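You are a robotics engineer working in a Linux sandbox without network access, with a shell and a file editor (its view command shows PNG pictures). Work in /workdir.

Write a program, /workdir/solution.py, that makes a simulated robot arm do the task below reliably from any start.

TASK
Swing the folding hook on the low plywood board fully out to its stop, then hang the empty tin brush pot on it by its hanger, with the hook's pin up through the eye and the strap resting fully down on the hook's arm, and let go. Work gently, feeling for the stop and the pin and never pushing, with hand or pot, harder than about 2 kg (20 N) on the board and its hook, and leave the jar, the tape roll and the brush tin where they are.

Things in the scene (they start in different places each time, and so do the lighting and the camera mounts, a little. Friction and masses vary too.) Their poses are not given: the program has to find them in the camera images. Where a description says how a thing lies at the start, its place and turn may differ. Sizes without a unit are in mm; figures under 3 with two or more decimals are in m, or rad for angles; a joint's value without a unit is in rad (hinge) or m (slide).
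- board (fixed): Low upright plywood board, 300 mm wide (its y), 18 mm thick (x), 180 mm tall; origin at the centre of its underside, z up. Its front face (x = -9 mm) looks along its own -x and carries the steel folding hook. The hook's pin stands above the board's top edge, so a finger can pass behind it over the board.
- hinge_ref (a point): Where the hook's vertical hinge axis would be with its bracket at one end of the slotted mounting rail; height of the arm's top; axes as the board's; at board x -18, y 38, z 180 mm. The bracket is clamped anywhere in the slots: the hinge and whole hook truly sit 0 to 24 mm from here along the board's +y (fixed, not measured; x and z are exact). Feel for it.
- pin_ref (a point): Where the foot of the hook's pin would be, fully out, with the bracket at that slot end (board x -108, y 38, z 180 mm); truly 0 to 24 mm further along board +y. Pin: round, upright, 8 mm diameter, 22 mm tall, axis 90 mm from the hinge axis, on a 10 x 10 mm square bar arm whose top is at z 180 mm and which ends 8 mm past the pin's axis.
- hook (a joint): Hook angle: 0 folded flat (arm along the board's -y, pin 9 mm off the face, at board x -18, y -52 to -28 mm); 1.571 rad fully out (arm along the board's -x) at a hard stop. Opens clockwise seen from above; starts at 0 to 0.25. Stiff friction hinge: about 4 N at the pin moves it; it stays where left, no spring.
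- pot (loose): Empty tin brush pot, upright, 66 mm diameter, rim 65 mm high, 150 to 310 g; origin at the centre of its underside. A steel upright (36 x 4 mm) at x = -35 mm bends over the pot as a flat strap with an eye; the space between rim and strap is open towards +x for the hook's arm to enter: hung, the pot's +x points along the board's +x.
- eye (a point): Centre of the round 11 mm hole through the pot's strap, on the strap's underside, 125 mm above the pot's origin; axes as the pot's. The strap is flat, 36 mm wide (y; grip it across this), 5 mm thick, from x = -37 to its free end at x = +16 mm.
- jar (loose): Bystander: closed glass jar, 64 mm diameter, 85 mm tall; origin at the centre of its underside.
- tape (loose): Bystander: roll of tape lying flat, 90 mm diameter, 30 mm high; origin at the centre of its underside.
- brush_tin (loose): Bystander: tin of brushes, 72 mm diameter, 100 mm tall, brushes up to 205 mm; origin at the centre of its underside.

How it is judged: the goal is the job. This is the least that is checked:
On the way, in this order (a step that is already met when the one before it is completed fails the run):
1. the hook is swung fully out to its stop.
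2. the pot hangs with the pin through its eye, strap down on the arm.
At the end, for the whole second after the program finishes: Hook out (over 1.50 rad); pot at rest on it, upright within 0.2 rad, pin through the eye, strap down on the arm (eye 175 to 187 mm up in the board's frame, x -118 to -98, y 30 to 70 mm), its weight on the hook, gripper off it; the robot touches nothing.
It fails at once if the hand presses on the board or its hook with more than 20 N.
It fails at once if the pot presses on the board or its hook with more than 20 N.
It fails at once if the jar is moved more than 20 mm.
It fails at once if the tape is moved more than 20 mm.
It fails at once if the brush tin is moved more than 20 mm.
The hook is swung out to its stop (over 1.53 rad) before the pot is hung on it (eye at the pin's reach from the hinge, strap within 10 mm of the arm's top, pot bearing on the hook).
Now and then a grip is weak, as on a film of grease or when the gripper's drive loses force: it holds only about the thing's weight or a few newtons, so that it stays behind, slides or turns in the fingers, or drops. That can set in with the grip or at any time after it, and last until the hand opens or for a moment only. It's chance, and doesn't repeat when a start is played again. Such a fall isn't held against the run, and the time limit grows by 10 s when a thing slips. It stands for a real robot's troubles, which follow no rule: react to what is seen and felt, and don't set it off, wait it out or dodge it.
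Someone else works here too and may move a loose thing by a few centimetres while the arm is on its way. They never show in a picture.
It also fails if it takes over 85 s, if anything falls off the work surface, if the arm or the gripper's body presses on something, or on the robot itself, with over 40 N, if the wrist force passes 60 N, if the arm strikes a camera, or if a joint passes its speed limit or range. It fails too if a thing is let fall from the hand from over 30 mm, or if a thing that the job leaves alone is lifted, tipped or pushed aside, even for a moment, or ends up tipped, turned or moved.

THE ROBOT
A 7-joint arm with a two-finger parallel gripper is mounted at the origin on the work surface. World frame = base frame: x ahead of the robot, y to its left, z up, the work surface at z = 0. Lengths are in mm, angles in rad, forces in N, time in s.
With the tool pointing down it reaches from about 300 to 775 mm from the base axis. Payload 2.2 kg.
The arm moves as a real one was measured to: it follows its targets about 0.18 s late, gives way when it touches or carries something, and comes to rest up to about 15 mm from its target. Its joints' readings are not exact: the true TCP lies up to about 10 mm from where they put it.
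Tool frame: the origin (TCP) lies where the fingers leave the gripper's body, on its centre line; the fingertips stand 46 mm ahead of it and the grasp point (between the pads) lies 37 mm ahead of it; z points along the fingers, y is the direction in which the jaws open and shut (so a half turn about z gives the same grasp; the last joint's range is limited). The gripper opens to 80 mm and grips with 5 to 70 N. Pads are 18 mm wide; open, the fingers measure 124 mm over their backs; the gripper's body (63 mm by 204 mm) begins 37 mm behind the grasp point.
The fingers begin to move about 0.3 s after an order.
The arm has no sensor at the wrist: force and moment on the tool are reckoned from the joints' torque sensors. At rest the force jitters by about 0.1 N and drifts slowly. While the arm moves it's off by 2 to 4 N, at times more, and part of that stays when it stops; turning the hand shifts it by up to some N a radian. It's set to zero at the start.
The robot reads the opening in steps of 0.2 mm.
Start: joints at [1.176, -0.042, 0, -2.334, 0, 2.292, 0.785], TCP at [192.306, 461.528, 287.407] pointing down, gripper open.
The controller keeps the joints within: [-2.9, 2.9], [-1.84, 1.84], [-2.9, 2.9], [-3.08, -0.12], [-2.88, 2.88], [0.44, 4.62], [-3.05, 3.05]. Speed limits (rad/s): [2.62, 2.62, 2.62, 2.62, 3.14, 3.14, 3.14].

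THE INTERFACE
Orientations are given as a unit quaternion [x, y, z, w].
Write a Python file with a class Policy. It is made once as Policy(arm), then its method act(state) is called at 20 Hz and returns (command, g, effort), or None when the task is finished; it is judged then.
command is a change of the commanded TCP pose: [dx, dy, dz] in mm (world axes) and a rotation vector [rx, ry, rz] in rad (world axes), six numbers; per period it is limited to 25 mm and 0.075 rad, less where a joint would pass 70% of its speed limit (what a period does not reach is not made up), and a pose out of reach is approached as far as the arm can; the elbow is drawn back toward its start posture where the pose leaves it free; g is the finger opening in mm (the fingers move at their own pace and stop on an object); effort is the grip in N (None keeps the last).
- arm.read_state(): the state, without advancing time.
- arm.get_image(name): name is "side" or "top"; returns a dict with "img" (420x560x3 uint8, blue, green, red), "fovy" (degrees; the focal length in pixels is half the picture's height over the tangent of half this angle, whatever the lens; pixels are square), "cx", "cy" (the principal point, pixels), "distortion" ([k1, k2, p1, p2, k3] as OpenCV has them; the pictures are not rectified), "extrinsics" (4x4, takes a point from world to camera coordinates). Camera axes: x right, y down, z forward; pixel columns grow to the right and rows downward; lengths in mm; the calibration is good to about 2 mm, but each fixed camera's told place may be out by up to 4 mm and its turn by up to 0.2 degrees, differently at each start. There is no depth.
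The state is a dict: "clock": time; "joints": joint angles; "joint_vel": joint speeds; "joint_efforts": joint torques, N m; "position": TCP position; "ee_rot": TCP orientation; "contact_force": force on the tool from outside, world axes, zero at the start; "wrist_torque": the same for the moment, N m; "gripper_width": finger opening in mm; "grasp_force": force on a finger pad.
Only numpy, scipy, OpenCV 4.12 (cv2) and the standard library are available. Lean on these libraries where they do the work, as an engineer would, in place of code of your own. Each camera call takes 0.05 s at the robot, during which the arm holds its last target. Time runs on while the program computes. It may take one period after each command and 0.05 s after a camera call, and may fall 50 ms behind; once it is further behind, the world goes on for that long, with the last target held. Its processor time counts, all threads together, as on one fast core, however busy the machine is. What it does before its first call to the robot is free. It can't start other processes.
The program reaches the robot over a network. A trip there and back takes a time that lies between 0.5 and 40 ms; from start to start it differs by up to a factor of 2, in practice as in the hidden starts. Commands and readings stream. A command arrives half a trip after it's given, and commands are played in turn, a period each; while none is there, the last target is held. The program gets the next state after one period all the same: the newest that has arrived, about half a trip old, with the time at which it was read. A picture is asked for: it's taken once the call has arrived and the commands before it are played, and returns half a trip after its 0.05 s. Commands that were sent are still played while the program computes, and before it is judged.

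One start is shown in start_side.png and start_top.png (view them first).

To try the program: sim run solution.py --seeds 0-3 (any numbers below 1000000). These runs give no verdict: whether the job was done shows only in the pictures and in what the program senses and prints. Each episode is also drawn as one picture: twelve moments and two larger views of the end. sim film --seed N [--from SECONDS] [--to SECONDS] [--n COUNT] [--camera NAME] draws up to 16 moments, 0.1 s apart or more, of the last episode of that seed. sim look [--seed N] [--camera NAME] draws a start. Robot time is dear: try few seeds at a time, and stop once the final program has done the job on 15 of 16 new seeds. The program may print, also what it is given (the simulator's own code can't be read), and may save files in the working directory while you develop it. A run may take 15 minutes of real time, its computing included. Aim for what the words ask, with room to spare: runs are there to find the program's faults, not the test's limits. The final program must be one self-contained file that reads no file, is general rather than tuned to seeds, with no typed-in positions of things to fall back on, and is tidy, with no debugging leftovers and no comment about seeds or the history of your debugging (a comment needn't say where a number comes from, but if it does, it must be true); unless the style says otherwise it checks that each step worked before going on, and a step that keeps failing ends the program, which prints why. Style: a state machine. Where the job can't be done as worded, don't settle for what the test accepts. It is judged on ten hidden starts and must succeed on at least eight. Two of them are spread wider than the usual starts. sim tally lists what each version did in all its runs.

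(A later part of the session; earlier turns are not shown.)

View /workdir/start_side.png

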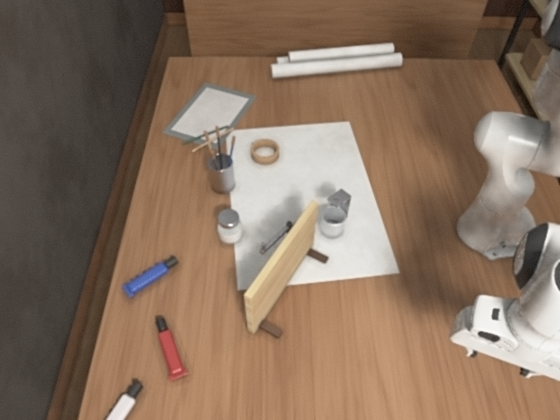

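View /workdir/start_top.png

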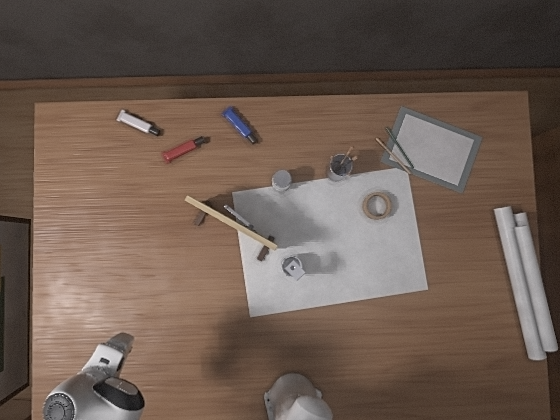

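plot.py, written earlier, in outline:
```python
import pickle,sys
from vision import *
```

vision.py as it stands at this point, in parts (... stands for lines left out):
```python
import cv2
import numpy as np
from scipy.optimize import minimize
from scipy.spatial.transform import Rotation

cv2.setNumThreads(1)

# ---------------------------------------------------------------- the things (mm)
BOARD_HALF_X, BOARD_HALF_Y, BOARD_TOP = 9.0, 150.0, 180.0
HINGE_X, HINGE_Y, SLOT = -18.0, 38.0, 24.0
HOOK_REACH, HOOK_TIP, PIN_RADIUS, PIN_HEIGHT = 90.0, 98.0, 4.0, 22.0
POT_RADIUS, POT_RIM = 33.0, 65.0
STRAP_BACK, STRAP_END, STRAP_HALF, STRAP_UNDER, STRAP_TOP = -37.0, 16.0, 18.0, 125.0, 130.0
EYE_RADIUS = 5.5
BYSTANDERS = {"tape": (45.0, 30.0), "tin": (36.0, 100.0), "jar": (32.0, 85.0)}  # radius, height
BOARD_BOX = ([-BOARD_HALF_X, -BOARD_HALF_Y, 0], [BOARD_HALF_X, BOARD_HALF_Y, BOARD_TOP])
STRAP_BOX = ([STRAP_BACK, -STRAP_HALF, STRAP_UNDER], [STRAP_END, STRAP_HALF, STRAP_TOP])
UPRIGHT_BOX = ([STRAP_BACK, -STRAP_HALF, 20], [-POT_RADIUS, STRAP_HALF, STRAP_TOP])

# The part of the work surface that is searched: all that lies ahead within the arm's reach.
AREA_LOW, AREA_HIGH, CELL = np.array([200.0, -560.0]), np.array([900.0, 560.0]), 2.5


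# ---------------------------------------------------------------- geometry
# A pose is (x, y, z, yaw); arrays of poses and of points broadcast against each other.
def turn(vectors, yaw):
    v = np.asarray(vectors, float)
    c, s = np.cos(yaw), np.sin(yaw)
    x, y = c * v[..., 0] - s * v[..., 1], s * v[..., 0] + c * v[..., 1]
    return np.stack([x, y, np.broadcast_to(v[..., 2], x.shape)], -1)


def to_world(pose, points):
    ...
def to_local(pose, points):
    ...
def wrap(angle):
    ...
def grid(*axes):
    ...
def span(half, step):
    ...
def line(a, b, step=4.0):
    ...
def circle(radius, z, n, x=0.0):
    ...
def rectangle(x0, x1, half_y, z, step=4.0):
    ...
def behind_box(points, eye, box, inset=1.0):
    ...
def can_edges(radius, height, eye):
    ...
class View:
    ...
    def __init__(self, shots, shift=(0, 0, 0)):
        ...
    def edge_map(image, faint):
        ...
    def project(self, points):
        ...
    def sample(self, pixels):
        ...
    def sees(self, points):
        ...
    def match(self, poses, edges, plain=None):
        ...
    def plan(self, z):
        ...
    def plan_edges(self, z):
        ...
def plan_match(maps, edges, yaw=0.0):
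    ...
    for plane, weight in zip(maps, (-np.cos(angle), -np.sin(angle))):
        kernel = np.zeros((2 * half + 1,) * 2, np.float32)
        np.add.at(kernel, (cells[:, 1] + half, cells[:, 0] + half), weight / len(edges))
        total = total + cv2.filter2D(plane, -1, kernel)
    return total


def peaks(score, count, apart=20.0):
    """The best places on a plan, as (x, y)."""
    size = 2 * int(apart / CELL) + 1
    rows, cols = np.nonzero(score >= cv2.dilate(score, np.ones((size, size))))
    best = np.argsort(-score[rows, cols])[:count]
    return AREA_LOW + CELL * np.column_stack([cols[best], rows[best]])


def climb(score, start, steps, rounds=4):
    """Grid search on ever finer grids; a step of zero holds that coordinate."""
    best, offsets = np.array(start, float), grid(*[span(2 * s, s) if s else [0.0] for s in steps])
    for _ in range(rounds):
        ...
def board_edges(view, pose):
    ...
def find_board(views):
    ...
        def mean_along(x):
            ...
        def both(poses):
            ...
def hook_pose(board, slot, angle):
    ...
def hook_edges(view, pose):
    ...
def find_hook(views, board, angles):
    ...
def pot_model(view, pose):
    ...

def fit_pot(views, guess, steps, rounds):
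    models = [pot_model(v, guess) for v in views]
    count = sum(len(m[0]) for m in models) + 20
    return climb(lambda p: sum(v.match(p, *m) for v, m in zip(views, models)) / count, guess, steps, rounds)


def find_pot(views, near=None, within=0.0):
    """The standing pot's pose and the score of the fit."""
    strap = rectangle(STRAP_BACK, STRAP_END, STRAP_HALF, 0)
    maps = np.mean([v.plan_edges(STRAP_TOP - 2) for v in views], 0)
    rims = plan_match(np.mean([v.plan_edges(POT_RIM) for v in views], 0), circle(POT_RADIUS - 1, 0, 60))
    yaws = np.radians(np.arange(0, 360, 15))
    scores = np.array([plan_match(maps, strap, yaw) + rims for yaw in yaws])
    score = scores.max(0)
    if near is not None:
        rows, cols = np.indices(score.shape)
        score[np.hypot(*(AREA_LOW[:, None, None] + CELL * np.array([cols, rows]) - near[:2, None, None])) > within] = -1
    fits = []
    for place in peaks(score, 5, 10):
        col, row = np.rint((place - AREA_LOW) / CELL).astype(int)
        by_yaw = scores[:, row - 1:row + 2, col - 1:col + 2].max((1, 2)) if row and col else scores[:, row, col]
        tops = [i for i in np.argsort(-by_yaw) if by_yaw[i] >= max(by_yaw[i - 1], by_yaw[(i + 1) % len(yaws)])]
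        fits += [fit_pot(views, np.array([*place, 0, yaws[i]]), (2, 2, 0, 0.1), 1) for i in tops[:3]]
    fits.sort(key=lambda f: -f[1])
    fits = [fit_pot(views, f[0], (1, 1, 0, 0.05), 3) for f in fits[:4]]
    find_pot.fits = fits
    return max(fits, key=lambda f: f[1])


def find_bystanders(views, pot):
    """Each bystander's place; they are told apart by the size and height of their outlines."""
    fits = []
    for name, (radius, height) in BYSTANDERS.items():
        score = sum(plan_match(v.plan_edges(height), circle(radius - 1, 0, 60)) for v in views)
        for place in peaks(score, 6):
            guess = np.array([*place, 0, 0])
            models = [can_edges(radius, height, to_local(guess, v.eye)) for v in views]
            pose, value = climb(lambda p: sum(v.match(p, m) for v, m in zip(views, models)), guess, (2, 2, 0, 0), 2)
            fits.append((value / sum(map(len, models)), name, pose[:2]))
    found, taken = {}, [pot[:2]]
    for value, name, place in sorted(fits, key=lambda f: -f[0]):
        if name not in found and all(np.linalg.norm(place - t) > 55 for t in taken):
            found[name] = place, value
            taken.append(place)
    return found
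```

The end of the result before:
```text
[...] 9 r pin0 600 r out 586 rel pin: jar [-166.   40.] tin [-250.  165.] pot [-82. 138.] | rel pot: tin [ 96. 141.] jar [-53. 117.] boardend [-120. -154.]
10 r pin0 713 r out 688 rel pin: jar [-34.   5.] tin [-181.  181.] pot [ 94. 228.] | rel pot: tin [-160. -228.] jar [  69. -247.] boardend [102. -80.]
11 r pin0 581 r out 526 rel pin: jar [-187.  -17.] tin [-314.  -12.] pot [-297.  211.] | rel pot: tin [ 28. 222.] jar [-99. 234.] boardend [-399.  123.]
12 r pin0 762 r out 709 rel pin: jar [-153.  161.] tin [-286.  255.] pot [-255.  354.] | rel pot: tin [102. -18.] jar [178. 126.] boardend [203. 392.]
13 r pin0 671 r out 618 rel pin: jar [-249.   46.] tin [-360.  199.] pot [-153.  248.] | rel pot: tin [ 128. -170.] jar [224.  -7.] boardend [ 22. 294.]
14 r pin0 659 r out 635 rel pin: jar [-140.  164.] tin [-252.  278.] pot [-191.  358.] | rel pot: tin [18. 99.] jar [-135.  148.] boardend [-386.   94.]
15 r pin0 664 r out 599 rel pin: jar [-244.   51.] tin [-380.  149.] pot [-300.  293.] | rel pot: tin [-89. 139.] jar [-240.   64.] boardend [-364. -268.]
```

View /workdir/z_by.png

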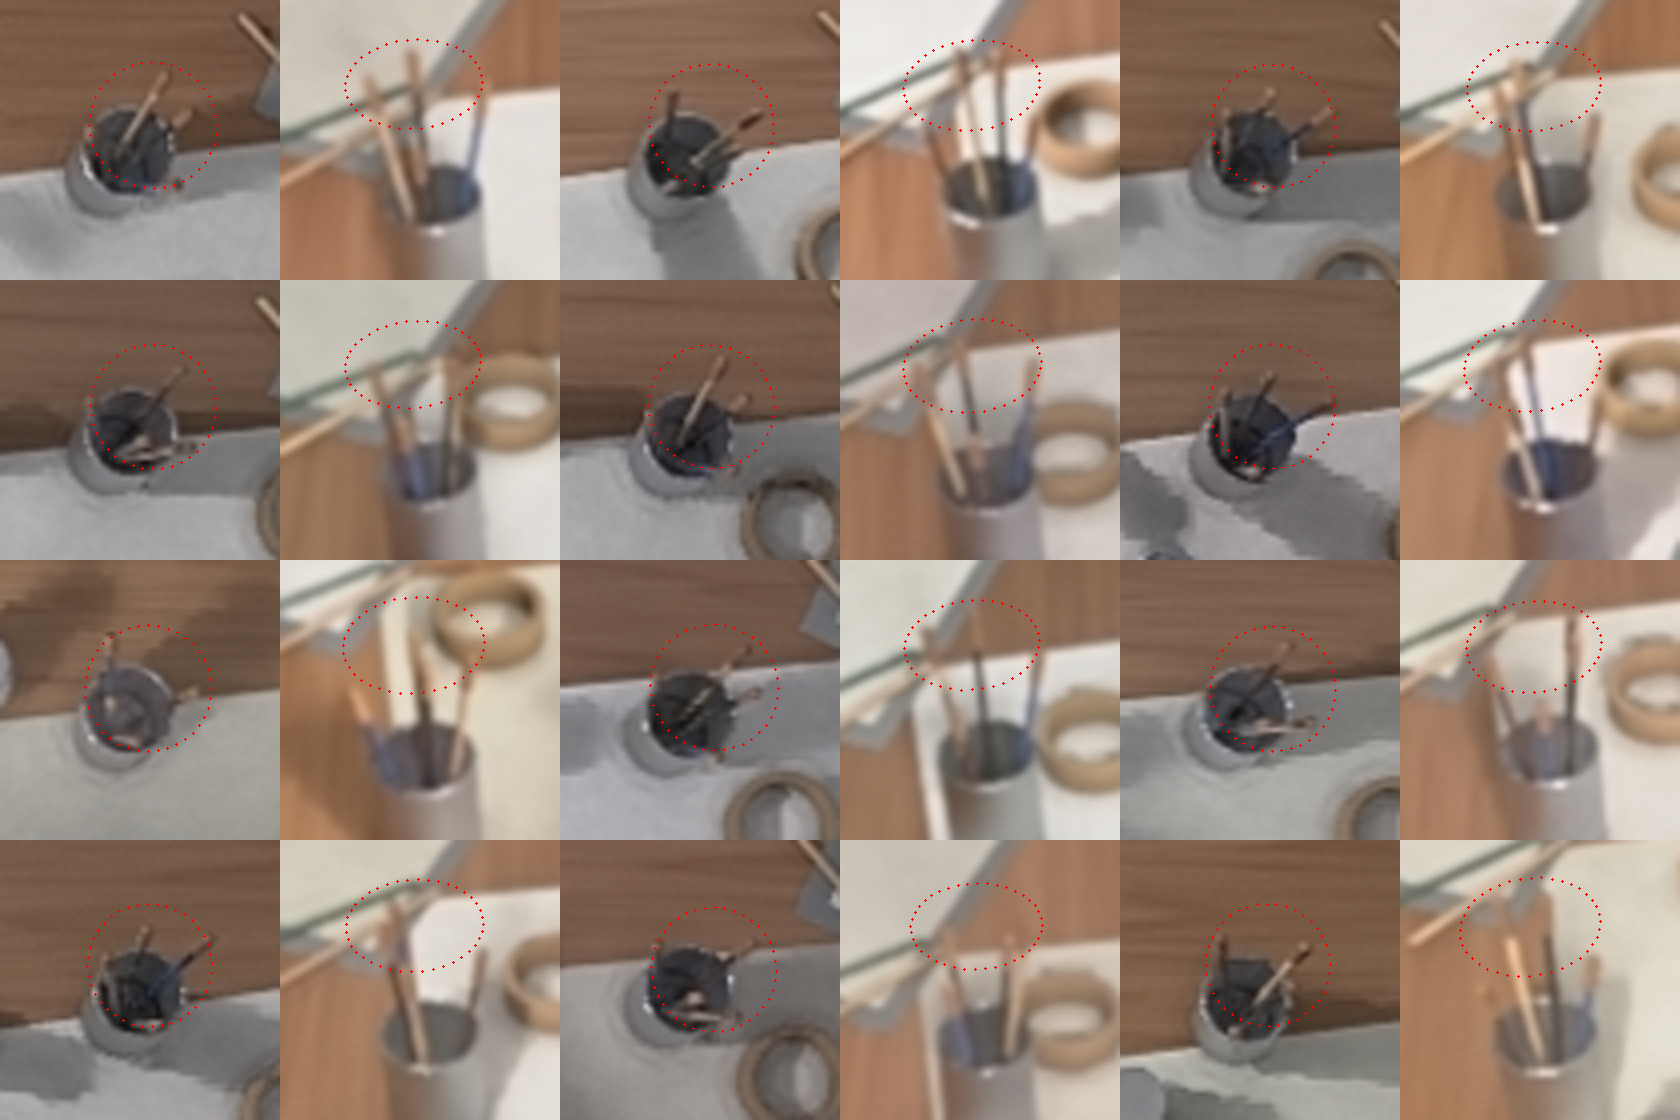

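```bash
cd /workdir; python3 - <<'E'
s=open('vision.py').read()
s=s.replace("from scipy.optimize import minimize\n","from scipy.ndimage import uniform_filter1d\n").replace("    find_pot.fits = fits\n","")
s=s[:s.index("def find_bystanders")]
s=s.replace('''def peaks(score, count, apart=20.0):
    """The best places on a plan, as (x, y)."""
    size = 2 * int(apart / CELL) + 1
    rows, cols = np.nonzero(score >= cv2.dilate(score, np.ones((size, size))))
    best = np.argsort(-score[rows, cols])[:count]
    return AREA_LOW + CELL * np.column_stack([cols[best], rows[best]])
''','''def peaks(score, count, apart, near=None):
    """The best places on a plan as (x, y); if a pose is given, only those near it."""
    size = 2 * int(apart / CELL) + 1
    rows, cols = np.nonzero(score >= cv2.dilate(score, np.ones((size, size))))
    places = (AREA_LOW + CELL * np.column_stack([cols, rows]))[np.argsort(-score[rows, cols])]
    if near is not None:
        places = places[np.linalg.norm(places - near[:2], axis=1) < NEARBY]
    return places[:count]
''')
s=s.replace("def find_pot(views, near=None, within=0.0):","def find_pot(views, near=None):")
a=s.index("    score = scores.max(0)");b=s.index("    fits = []\n    for place in peaks")
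s=s[:a]+s[b:].replace("peaks(score, 5, 10)","peaks(scores.max(0), 5, 10, near)")
s=s.replace("\n\n\n# ---------------------------------------------------------------- geometry","\nNEARBY = 90.0  # how far from its last place a loose thing is looked for\n\n\n# ---------------------------------------------------------------- geometry")
s+='''def find_bystanders(views, pot, before):
    """The bystanders' poses, told apart by their sizes; one that is not seen keeps its pose from before."""
    fits = []
    for name, (radius, height) in BYSTANDERS.items():
        score = sum(plan_match(v.plan_edges(height), circle(radius - 1, 0, 60)) for v in views)
        for place in peaks(score, 3 if name in before else 6, 20, before.get(name)):
            guess = np.array([*place, 0, 0])
            models = [can_edges(radius, height, to_local(guess, v.eye)) for v in views]
            pose, value = climb(lambda p: sum(v.match(p, m) for v, m in zip(views, models)), guess, (2, 2, 0, 0), 2)
            fits.append((value / sum(map(len, models)), name, pose))
    found = {}
    for value, name, pose in sorted(fits, key=lambda f: -f[0]):
        apart = all(np.linalg.norm(pose[:2] - other[:2]) > 55 for other in (pot, *found.values()))
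        if name not in found and apart and value > (0.5 if name in before else 0.3):
            found[name] = pose
    return {**before, **found}
'''
open('part1.py','w').write(s)
E
cat > part2.py <<'E'


# ---------------------------------------------------------------- the hand
PERIOD = 0.05
GRASP_AHEAD, TIP_AHEAD, PAD_HALF = 37.0, 9.0, 9.0  # TCP to grasp point, grasp point to fingertips
BODY_HALF_X, BODY_HALF_Y = 31.5, 102.0
WRIST_LEVER = 0.21  # m, from the grasp point to where the wrist moment is reckoned
YAW_RANGE = (-2.0, 3.55)  # of the hand against its bearing from the base; keeps the last joint in range
UP = np.array([0.0, 0.0, 1.0])


def hand_rotation(pose):
    return Rotation.from_rotvec([pose[4], pose[5], 0]) * Rotation.from_euler("ZX", [pose[3], np.pi])


def hand_pose(point, yaw, tilt=(0, 0)):
    return np.array([*point[:3], yaw, *tilt[:2]], float)


def hand_yaws(yaw, point):
    """The yaws, half turns apart, that give this jaw direction within the wrist's range."""
    yaws = wrap(yaw) + np.pi * np.arange(-2, 3)
    wrist = yaws - np.arctan2(point[1], point[0])
    return yaws[(wrist > YAW_RANGE[0]) & (wrist < YAW_RANGE[1])]


class Hand:
    """Servo and moves of the grasp point. A hand pose is (x, y, z, yaw, tilt about x, tilt about y).

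    The arm lags, sags and sticks, so a trim is learnt from the gap between where it was sent and
    where it is. Along the soft axes the trim is frozen and the arm yields like a spring.
    The moves are generators that yield once per period.
    """
    LAG = slice(-7, -2)  # the past periods whose targets the arm is now following
    WINDOW = 7           # periods over which a contact is judged

    def __init__(self, state):
        self.offset = np.zeros(3)  # the arm's reading less the cameras' coordinates
        self.points, self.forces = (deque(maxlen=self.WINDOW + 1) for _ in range(2))
        self.sense(state)
        self.sent = np.array(state["position"], float), self.rotation
        heading = self.rotation.apply([1, 0, 0])
        self.goal = hand_pose(self.point, np.arctan2(heading[1], heading[0]))
        self.trim, self.soft = np.zeros(3), []
        self.past = np.tile([self.point, self.trim], (7, 1, 1))  # goals and trims
        self.opening, self.effort = 80.0, 20.0

    def sense(self, state):
        self.clock, self.width = state["clock"], state["gripper_width"]
        self.rotation = Rotation.from_quat(state["ee_rot"])
        self.point = state["position"] + self.rotation.apply([0, 0, GRASP_AHEAD]) - self.offset
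        # Sideways, the wrist moment tells the force at the fingers with less error than the force reading.
        moment = state["wrist_torque"]
        self.force = np.array([-moment[1] / WRIST_LEVER, moment[0] / WRIST_LEVER, state["contact_force"][2]])
        self.points.append(self.point)
        self.forces.append(self.force)

    def command(self):
        goal, trim = self.past[self.LAG].mean(0)
        bearing = np.arctan2(self.point[1], self.point[0])
        error = turn(goal - self.point, -bearing)
        stuck = np.abs(turn(self.point - self.points[max(-3, -len(self.points))], -bearing)) < 0.1
        error += 1.2 * np.sign(error) * (stuck & (np.abs(error) > 0.35))
        change = 0.45 * (turn(np.clip(error, -6, 6), bearing) + trim - self.trim)
        for axis in self.soft:
            change -= axis * (change @ axis)
        self.trim = np.clip(self.trim + change, -16, 16)
        self.past = np.concatenate([self.past[1:], [[self.goal[:3], self.trim]]])
        rotation = hand_rotation(self.goal)
        position = self.goal[:3] + self.trim + self.offset - rotation.apply([0, 0, GRASP_AHEAD])
        step = np.concatenate([position - self.sent[0], (rotation * self.sent[1].inv()).as_rotvec()])
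        self.sent = position, rotation
        return step, self.opening, self.effort

    def calibrate(self, axis, true_point):
        """Correct the offset so that, along the axis, the grasp point reads as the true point does."""
        change = axis * ((self.point - true_point) @ axis)
        self.offset = self.offset + change
        self.point = self.point - change
        self.goal[:3] -= change
        self.past[:, 0] -= change
        self.points = deque((p - change for p in self.points), self.points.maxlen)

    def ease(self, axis, lead=0.0):
        """Stop pressing along the axis: aim at where the hand is, plus the lead."""
        self.goal[:3] += axis * ((self.point - self.goal[:3]) @ axis + lead)

    def blocked(self, direction, rise=3.0):
        """Whether the hand has stalled against a growing force."""
        growth = (self.forces[0] - self.force) @ direction
        return growth > rise and (self.point - self.points[-5]) @ direction < 0.6 or growth > rise + 5

    def wait(self, seconds):
        for _ in range(round(seconds / PERIOD)):
            yield

    def settle(self, within, patience=1.2):
        for _ in range(round(patience / PERIOD)):
            if max(np.linalg.norm(self.points[i] - self.goal[:3]) for i in (-1, -2)) < within:
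                break
            yield

    def move(self, *stops, speed=250.0, within=None, abort=lambda: False):
        """Pass through the stops (hand poses, or points); False if the move was aborted."""
        path = [self.goal]
        for stop in stops:
            stop = np.concatenate([stop, path[-1][len(stop):]])
            change = stop - path[-1]
            seconds = max(np.linalg.norm(change[:3]) / speed, np.linalg.norm(change[3:]) / 1.2, PERIOD)
            path += list(np.linspace(path[-1], stop, round(seconds / PERIOD) + 1)[1:])
        ramp = 3 if speed > 120 else 2
        path = uniform_filter1d(np.pad(path, ((ramp, ramp), (0, 0)), "edge"), 2 * ramp + 1, 0, mode="nearest")
        self.soft = []
        for pose in path[1:]:
            self.goal = pose
            yield
            if abort():
                self.goal[:3] = self.point
                return False
        if within:
            yield from self.settle(within)
        return True

    def touch(self, direction, distance, speed=18.0, rise=3.0, abort=lambda: False):
        """Advance until something is felt; False if nothing is met within the distance."""
        self.soft = [direction]
        for tick in range(round((distance + 10) / (speed * PERIOD))):
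            self.goal[:3] += direction * speed * PERIOD
            yield
            if abort():
                break
            if tick > 4 and self.blocked(direction, rise):
                self.ease(direction)
                return True
        self.ease(direction)
        return False

    def fingers(self, opening, effort):
        """Set the fingers and wait until they stand still."""
        self.opening, self.effort = opening, effort
        yield from self.wait(0.45)
        for _ in range(30):
            width = self.width
            yield from self.wait(0.1)
            if abs(self.width - width) < 0.5:
                break


# ---------------------------------------------------------------- keeping clear
BRUSH_RADIUS, BRUSH_TOP = 50.0, 205.0
TRAVEL_Z = 250.0     # of the grasp point: the empty hand clears everything
CARRY_EYE_Z = 218.0  # the strap clears the pin, the rim the hook's arm, and the pot's bottom the jar
POT_SWEEP = 42.0     # radius about the eye that holds the pot, its hanger and the fingers


def box_gap(points, pose, low, high):
    local = to_local(pose, points)[..., :2]
    return np.linalg.norm(local - np.clip(local, low[:2], high[:2]), axis=-1)


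class Scene:
    """Where things are, and how much room they leave."""

    def __init__(self, board, slot, angle, pot, bystanders):
        self.board, self.slot, self.angle, self.pot, self.bystanders = board, slot, angle, pot, bystanders

    def pin(self, angle, z):
        return to_world(hook_pose(self.board, self.slot, angle), [HOOK_REACH, 0, z])

    def gap_to(self, name, points, radius=None):
        if name not in self.bystanders:
            return np.full(points.shape[:-1], np.inf)
        return np.linalg.norm(points[..., :2] - self.bystanders[name][:2], axis=-1) - (radius or BYSTANDERS[name][0])

    def gap_to_tall(self, points):
        """Level distance to the board, the open hook and the brushes."""
        hook = hook_pose(self.board, self.slot, np.pi / 2)
        return np.min([box_gap(points, self.board, *BOARD_BOX), box_gap(points, hook, [0, -5], [HOOK_TIP, 5]),
                       self.gap_to("tin", points, BRUSH_RADIUS)], 0)

    def gap_to_any(self, points):
        feet = box_gap(points, self.board, [-30, -BOARD_HALF_Y], [70, BOARD_HALF_Y])
        return np.min([self.gap_to_tall(points), feet, self.gap_to("jar", points), self.gap_to("tape", points)], 0)

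    def room_for_hand(self, pose):
        """Level distance from the gripper's body, at this hand pose, to the tall things."""
        outline = rectangle(-BODY_HALF_X, BODY_HALF_X, BODY_HALF_Y, -GRASP_AHEAD, 10)[:, :3]
        points = pose[:3] + hand_rotation(pose).apply(np.vstack([outline, outline - 30 * UP]))
        return self.gap_to_tall(points).min()

    def route(self, start, end):
        """Two stops on the way from start to end (over the pin); from the second the pot slides over the arm."""
        bearings = self.board[3] + np.radians(np.arange(90, 271, 22.5))
        entries = end + turn([POT_SWEEP + 30, 0, 0], bearings)
        vias = (start + end) / 2 + grid(span(240, 30), span(240, 30), [0])
        via, entry = np.broadcast_arrays(vias[:, None], entries)
        way = np.concatenate([np.linspace(start + 0 * via, via, 10)[1:], np.linspace(via, entry, 14)])
        slide = np.linspace(entry, end + 0 * via, 4)
        tall = np.minimum(self.gap_to_tall(way).min(0), self.gap_to("tin", slide, BRUSH_RADIUS).min(0)) - POT_SWEEP
        jar = self.gap_to("jar", np.concatenate([way, slide])).min(0) - POT_RADIUS
        cost = (np.linalg.norm(via - start, axis=-1) + np.linalg.norm(entry - via, axis=-1)
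                + 30 * np.maximum(25 - tall, 0) + 8 * np.clip(15 - jar, 0, 25)
                + 40 * np.abs(wrap(bearings - self.board[3] - np.pi))
                + 10 * np.maximum(np.linalg.norm(way[..., :2], axis=-1).max(0) - 750, 0))
        best = np.unravel_index(cost.argmin(), cost.shape)
        return via[best], entry[best]


# ---------------------------------------------------------------- the job
GRIP_X = -5.0        # where along the strap it is gripped: about over the pot's weight
GRIP_Z = 126.0       # of the grasp point over the pot's underside
GRIP_EFFORT = 50.0
PIN_GRIP_Z = BOARD_TOP + 8 + TIP_AHEAD
MAX_VISITS = 4


class GiveUp(Exception):
    """The job cannot go on; the message says why."""


class Policy:
    """A state machine. A state is a generator that yields once per period and returns the next state."""

    def __init__(self, arm):
        self.arm = arm
        self.hand = Hand(arm.read_state())
        self.home = self.hand.goal.copy()
        self.shifts = {"top": np.zeros(3), "side": np.zeros(3)}
        self.scene = None
        self.trouble = ""
        self.machine = self.run(self.survey)

    def act(self, state):
        self.hand.sense(state)
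        try:
            next(self.machine)
        except StopIteration:
            return None
        return self.hand.command()

    def run(self, state):
        visits = Counter()
        try:
            while state:
                self.state = state.__name__
                visits[self.state] += 1
                if visits[self.state] > MAX_VISITS:
                    raise GiveUp(f"{self.state} keeps failing: {self.trouble}")
                state = yield from state()
            print("done: the pot hangs on the open hook")
        except GiveUp as why:
            print("stopped:", why)

    def retry(self, state, trouble):
        self.trouble = trouble
        print(f"{self.hand.clock:.1f} s: {trouble}")
        return state

    def look(self, *names):
        views = [View([self.arm.get_image(name) for _ in range(2)], self.shifts[name]) for name in names]
        if self.scene:
            for view in views:
                view.blockers = [(self.scene.board, BOARD_BOX)]
        return views

    def on_board(self, x, y, z):
        return to_world(self.scene.board, [x, y, z])

    def rise(self):
        hand = self.hand
        yield from hand.move([*hand.goal[:2], max(TRAVEL_Z, hand.goal[2])], speed=150)

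    # ---- the board and its hook
    def survey(self):
        """Find everything, and shift the two cameras so that they agree on the board."""
        yield
        self.hand.opening = 0.0
        views = self.look("top", "side")
        score, poses = find_board(views)
        if score < 0.55:
            return self.retry(self.survey, "the board is not seen")
        board = poses.mean(0)
        for name, view, pose in zip(("top", "side"), views, poses):
            self.shifts[name] = self.shifts[name] + (board - pose)[:3]
            view.eye = view.eye + (board - pose)[:3]
            view.blockers = [(board, BOARD_BOX)]
        (score, slot, angle), half_turn = max(
            (find_hook(views, board + [0, 0, 0, t], np.arange(0, 0.4, 0.02)), t) for t in (0, np.pi))
        if score < 0.4:
            return self.retry(self.survey, "the hook is not seen")
        pot, score = find_pot(views)
        if score < 0.4:
            return self.retry(self.survey, "the pot is not seen")
        board[3] += half_turn
        self.scene = Scene(board, slot, angle, pot, find_bystanders(views, pot, {}))
        self.ahead, self.across = turn(np.eye(3)[:2], board[3])  # the board's x and y
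        self.hook_yaw = min(hand_yaws(board[3], board), key=lambda y: abs(y + np.pi / 4 - self.home[3]))
        return self.feel_board

    def feel_board(self):
        """Touch the top, the end and the back of a corner of the board, to tie the arm's readings to it."""
        hand = self.hand
        hand.opening, hand.effort = 0.0, 20.0
        corner, low = BOARD_HALF_Y - 25, BOARD_TOP + TIP_AHEAD - 12
        yaw = self.hook_yaw + np.pi / 2
        yield from hand.move(hand_pose(self.on_board(0, corner, TRAVEL_Z - 15), yaw),
                             self.on_board(0, corner, BOARD_TOP + TIP_AHEAD + 20), speed=330, within=4)
        if not (yield from hand.touch(-UP, 35)):
            yield from self.rise()
            return self.retry(self.feel_board, "the board's top is not felt")
        hand.calibrate(UP, self.on_board(0, 0, BOARD_TOP + TIP_AHEAD))

        beyond, over = BOARD_HALF_Y + PAD_HALF + 18, BOARD_TOP + TIP_AHEAD + 10
        yield from hand.move(self.on_board(0, corner, over), self.on_board(0, beyond, over),
                             self.on_board(0, beyond, low), speed=100, within=4)
        if not (yield from hand.touch(-self.across, 35)):
            yield from self.rise()
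            return self.retry(self.feel_board, "the board's end is not felt")
        hand.calibrate(self.across, self.on_board(0, BOARD_HALF_Y + PAD_HALF, 0))

        hand.opening = 60.0
        yield from hand.move(self.on_board(0, BOARD_HALF_Y + PAD_HALF + 8, low), speed=60)
        yield from hand.wait(0.6)
        yield from hand.move(self.on_board(-4, BOARD_HALF_Y - 15, low), speed=80, within=5)
        if not (yield from hand.touch(-self.ahead, 35)):
            yield from self.rise()
            return self.retry(self.feel_board, "the board's back is not felt")
        hand.calibrate(self.ahead, self.on_board(BOARD_HALF_X - hand.width / 2, 0, 0))
        yield from hand.move(self.on_board(0, BOARD_HALF_Y - 15, low + 8), self.on_board(0, corner, TRAVEL_Z - 20), speed=120)
        return self.swing_hook

    def pin_pose(self, angle, z=PIN_GRIP_Z):
        """The hand's pose about the pin, jaws along its way; leaning outwards at the edge of the reach."""
        point = self.scene.pin(angle, z)
        reach = np.linalg.norm(point[:2])
        lean = np.clip((reach - 745) / 200, 0, 0.35) * np.cross(point, UP) / reach
        return hand_pose(point, self.hook_yaw + max(np.pi / 2 - angle, 0), lean)

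    def swing_hook(self):
        """Take the pin loosely between the pads and lead it round until the stop is felt."""
        hand, scene = self.hand, self.scene
        hand.opening, hand.effort = 36.0, 10.0
        angle = scene.angle
        yield from hand.move(self.pin_pose(angle, TRAVEL_Z - 20), within=5)
        yield from hand.move(self.pin_pose(angle), speed=60, within=2.5)
        yield from hand.fingers(2 * PIN_RADIUS + 3, 20.0)
        start_force, stopped = hand.force, False
        for tick in range(200):
            speed = min(8 + 4 * tick, 42, max(14, 150 * (1.45 - angle)))
            angle += speed * PERIOD / HOOK_REACH
            hand.goal = self.pin_pose(angle)
            way = turn([0, -1, 0], hook_pose(scene.board, scene.slot, angle)[3])
            hand.soft = [way]
            yield
            stopped = angle > 1.45 and hand.blocked(way)
            if stopped or angle > np.pi / 2 + 0.35 or np.linalg.norm(hand.force - start_force) > 14:
                break
        hand.goal = hand_pose(hand.point + 2 * self.across, self.hook_yaw, hand.goal[4:])
        hand.soft = [self.ahead, self.across]
        yield from hand.fingers(0.0, 10.0)
        held = abs(hand.width - 2 * PIN_RADIUS) < 2.5
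        felt_slot = to_local(scene.board, hand.point)[1] - HINGE_Y
        print("DBG stop", stopped, hand.width, felt_slot, scene.slot, to_local(scene.board, hand.point), hand.offset)
        hand.ease(self.across)
        hand.opening = 40.0
        yield from hand.wait(0.5)
        yield from self.rise()
        if stopped and held and abs(felt_slot - scene.slot) < 9:
            scene.slot, scene.angle = felt_slot, np.pi / 2
            return self.find_pot
        return self.retry(self.find_hook, "the hook did not come to its stop")

    def find_hook(self):
        """Get out of the cameras' way and see where the hook was left."""
        yield from self.hand.move(self.home, speed=350, within=10)
        score, slot, angle = find_hook(self.look("top", "side"), self.scene.board, np.arange(0, 1.59, 0.02))
        if score < 0.35:
            return self.retry(self.find_hook, "the hook is not seen")
        self.scene.slot, self.scene.angle = slot, min(angle, 1.45)
        return self.swing_hook

    # ---- the pot
    def strap_grip(self, pot, z=GRIP_Z):
        """The grip across the strap that needs least turning of the wrist, and the hand's yaw when hanging."""
        point, board = to_world(pot, [GRIP_X, 0, z]), self.scene.board
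        pairs = [(grip, hang) for grip in hand_yaws(pot[3], point) for hang in hand_yaws(board[3], board)
                 if abs(wrap(grip - pot[3] - hang + board[3])) < 1]
        grip, hang = min(pairs, key=lambda p: abs(p[0] - self.hand.goal[3]) + abs(p[1] - p[0]))
        return hand_pose(point, grip), hang

    def find_pot(self):
        """Hover over the pot and look again, as it or a bystander may have been moved."""
        hand, scene = self.hand, self.scene
        hand.opening = 80.0
        yield from hand.move(self.strap_grip(scene.pot, TRAVEL_Z)[0], speed=330, within=8)
        views = self.look("side")
        pot, score = find_pot(views, scene.pot)
        print("DBG pot", scene.pot, pot, score)
        if score < 0.45:
            return self.retry(self.search_pot, "the pot is not seen under the hand")
        scene.pot, scene.bystanders = pot, find_bystanders(views, pot, scene.bystanders)
        return self.grip_pot

    def search_pot(self):
        """Get out of the cameras' way and look for the pot everywhere."""
        scene = self.scene
        self.hand.opening = 80.0
        yield from self.rise()
        yield from self.hand.move(self.home, speed=400, within=15)
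        views = self.look("top", "side")
        pot, score = find_pot(views)
        if score < 0.45:
            return self.retry(self.search_pot, "no standing pot is seen")
        scene.pot = pot
        return self.find_pot

    def holding(self):
        return abs(self.hand.width - 2 * STRAP_HALF) < 4

    def grip_pot(self):
        hand, scene = self.hand, self.scene
        pose, self.hang_yaw = self.strap_grip(scene.pot)
        print("DBG room", scene.room_for_hand(pose))
        yield from hand.move(hand_pose([*pose[:2], TRAVEL_Z], pose[3]), pose[:3] + 35 * UP, speed=180, within=4)
        free = hand.force[2]
        if not (yield from hand.move(pose, speed=60, within=1.5, abort=lambda: hand.force[2] - free > 7)):
            yield from self.rise()
            return self.retry(self.find_pot, "the fingers came down on something")
        hand.soft = list(np.eye(3))
        yield from hand.fingers(0.0, GRIP_EFFORT)
        print("DBG grip", hand.width, hand.point - pose[:3])
        if not self.holding():
            yield from hand.fingers(80.0, 20.0)
            yield from self.rise()
            return self.retry(self.find_pot, "the strap is not between the fingers")
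        self.grip_z = hand.point[2] - STRAP_UNDER  # of the grasp point over the eye
        return self.carry_pot

    def over_pin(self, along, eye_z):
        """The grasp point at which the pin's axis meets the strap this far from the eye."""
        return self.scene.pin(np.pi / 2, eye_z + self.grip_z) + self.ahead * (GRIP_X - along)

    def carry_pot(self):
        hand = self.hand
        end = self.over_pin(-8, CARRY_EYE_Z)
        start = np.append(hand.goal[:2], end[2])
        via, entry = self.scene.route(start, end)
        lost = lambda: not self.holding()
        share = np.linalg.norm(via - start) / (np.linalg.norm(via - start) + np.linalg.norm(entry - via))
        via_yaw = hand.goal[3] + share * (self.hang_yaw - hand.goal[3])
        if not ((yield from hand.move(start, speed=120, abort=lost))
                and (yield from hand.move(hand_pose(via, via_yaw), hand_pose(entry, self.hang_yaw), speed=200, within=4, abort=lost))):
            return self.retry(self.search_pot, "the pot slipped out of the fingers")
        self.look("side", "top")
        yield from hand.move(end, speed=70, within=1.5, abort=lost)
        return self.hang_pot

    def hang_pot(self):
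        hand = self.hand
        if not (yield from hand.touch(-UP, 30, speed=14)):
            raise GiveUp("no pin")
        top = hand.point[2]
        print("DBG land", to_local(self.scene.board, hand.point), top - self.grip_z)
        hand.ease(UP, -4)
        self.state = "sweep"
        for _ in range(70):
            hand.goal[:3] -= self.ahead * 6 * PERIOD
            yield
            if hand.point[2] < top - 3:
                break
        self.state = "lower"
        hand.ease(self.ahead)
        yield from hand.touch(-UP, 30, speed=14)
        print("DBG seat", to_local(self.scene.board, hand.point), top - hand.point[2])
        yield from hand.wait(0.4)
        yield from hand.fingers(70, 20)
        yield from hand.move(hand.goal[:3] + 60 * UP, speed=100)
        yield from hand.move(hand.goal[:3] + self.across * 180, within=5)
        self.look("side", "top")
E
cat > harness.py <<'E'


import pickle as _pk
np.set_printoptions(precision=2,suppress=True,linewidth=200)
class _Arm:
    def __init__(s,a): s.a=a; s.shots=[]; s.t=0
    def read_state(s): return s.a.read_state()
    def get_image(s,n):
        d=s.a.get_image(n); s.shots.append((s.t,n,d)); return d
_P=Policy
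class Policy(_P):
    def __init__(s,arm):
        super().__init__(_Arm(arm)); s._log=[]; s._last=None; s._tl=[]
    def act(s,st):
        s.arm.t=st['clock']
        r=super().act(st); h=s.hand
        s._log.append(dict(st,point=h.point.copy(),goal=h.goal.copy(),trim=h.trim.copy(),force=h.force.copy(),tag=s.state))
        if s.state!=s._last: s._tl.append('%s %.1f'%(s.state,st['clock'])); s._last=s.state
        if r is None or (st['clock']>84 and len(s._log)%20==0):
            k='%d'%(abs(s.arm.shots[0][2]['extrinsics'][0,3])*1000)
            _pk.dump((s.scene and s.scene.board,s._log,s.arm.shots,s.scene and dict(vars(s.scene)),s.shifts),open('/workdir/logs/k%s.pkl'%k,'wb'))
            print('KEY',k,' '.join(s._tl))
        return r
E
cat > go.sh <<'E'
#!/bin/bash
cd /workdir
(cat head.py; tail -n +2 part1.py | sed '1i import cv2'; cat part2.py) > solution.py
cat solution.py harness.py > dev.py
[ -z "$1" ] && exit
sim run dev.py --seeds $1 | tee -a all.log | tee last.log
awk '/^seed [0-9]+:/{s=$2;gsub(":","",s)} /KEY/{print "mv logs/k"$2".pkl logs/s"s".pkl 2>/dev/null"}' last.log | sh
true
E
cat > head.py <<'E'
"""Swing the folding hook out to its stop and hang the brush pot on it.

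The cameras find the things by matching model edges. Touching a corner of the board ties the arm's
readings to the cameras; the stop and the pin are then found by feel. Lengths are in mm.
"""
from collections import Counter, deque

E
cat > pl.py <<'E'
from plot import *
b,L=pickle.load(open(f'logs/s{sys.argv[1]}.pkl','rb'))[:2]
L=[l for l in L if float(sys.argv[2])<=l['clock']<=float(sys.argv[3])]
A=lambda k:np.array([l[k] for l in L]); t=A('clock')
P=to_local(b,A('point'));G=to_local(b,A('goal')[:,:3]);Gd=np.vstack([G[:1].repeat(5,0),G[:-5]])
plot([('x pos,goal',np.c_[P[:,0],G[:,0]]),('y',np.c_[P[:,1],G[:,1]]),('z',np.c_[P[:,2],G[:,2]]),('err',np.clip(Gd-P,-10,10)),('trim',turn(A('trim'),-b[3])),('F used',turn(A('force'),-b[3])),('F raw',turn(A('contact_force'),-b[3])),('grip',np.c_[A('gripper_width'),A('grasp_force')])],t,list(A('tag')),'plot.png')
E
chmod +x go.sh; ./go.sh 3; python3 pl.py 3 0 99
```

View /workdir/plot.png

```text
seed 3: ran (50.76 s, 0.7 s of it while the program computed)
  peaks (forces smoothed over 0.04 s; joint_speed as a share of its limit): {'wrist_N': 10.08, 'joint_speed': 0.46}; upsets: ['pot was moved 25 mm at 36.0 s']
  printed:
    DBG stop False 7.099 7.21844124822119 4.0 [-112.63   45.22  196.73] [ 4.56 -4.66  3.88]
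    25.8 s: the hook did not come to its stop
    DBG stop True 7.099 -4.9779368415671925 3.0 [-109.89   33.02  201.84] [ 4.56 -4.66  3.88]
    DBG pot [ 420.5  -149.75    0.      0.26] [ 407.75 -128.75    0.      0.24] 0.8394841147154241
    DBG room 204.00328657539546
    DBG grip 35.266 [ 2.24 -0.19  0.32]
    stopped: no pin
    KEY 29088 survey 0.0 feel_board 0.1 swing_hook 13.1 find_hook 25.8 swing_hook 27.9 find_pot 34.8 grip_pot 36.7 carry_pot 41.5 hang_pot 46.6
seed 3 drawn, picture: /workdir/pics/film_20_3.png
1 run
```

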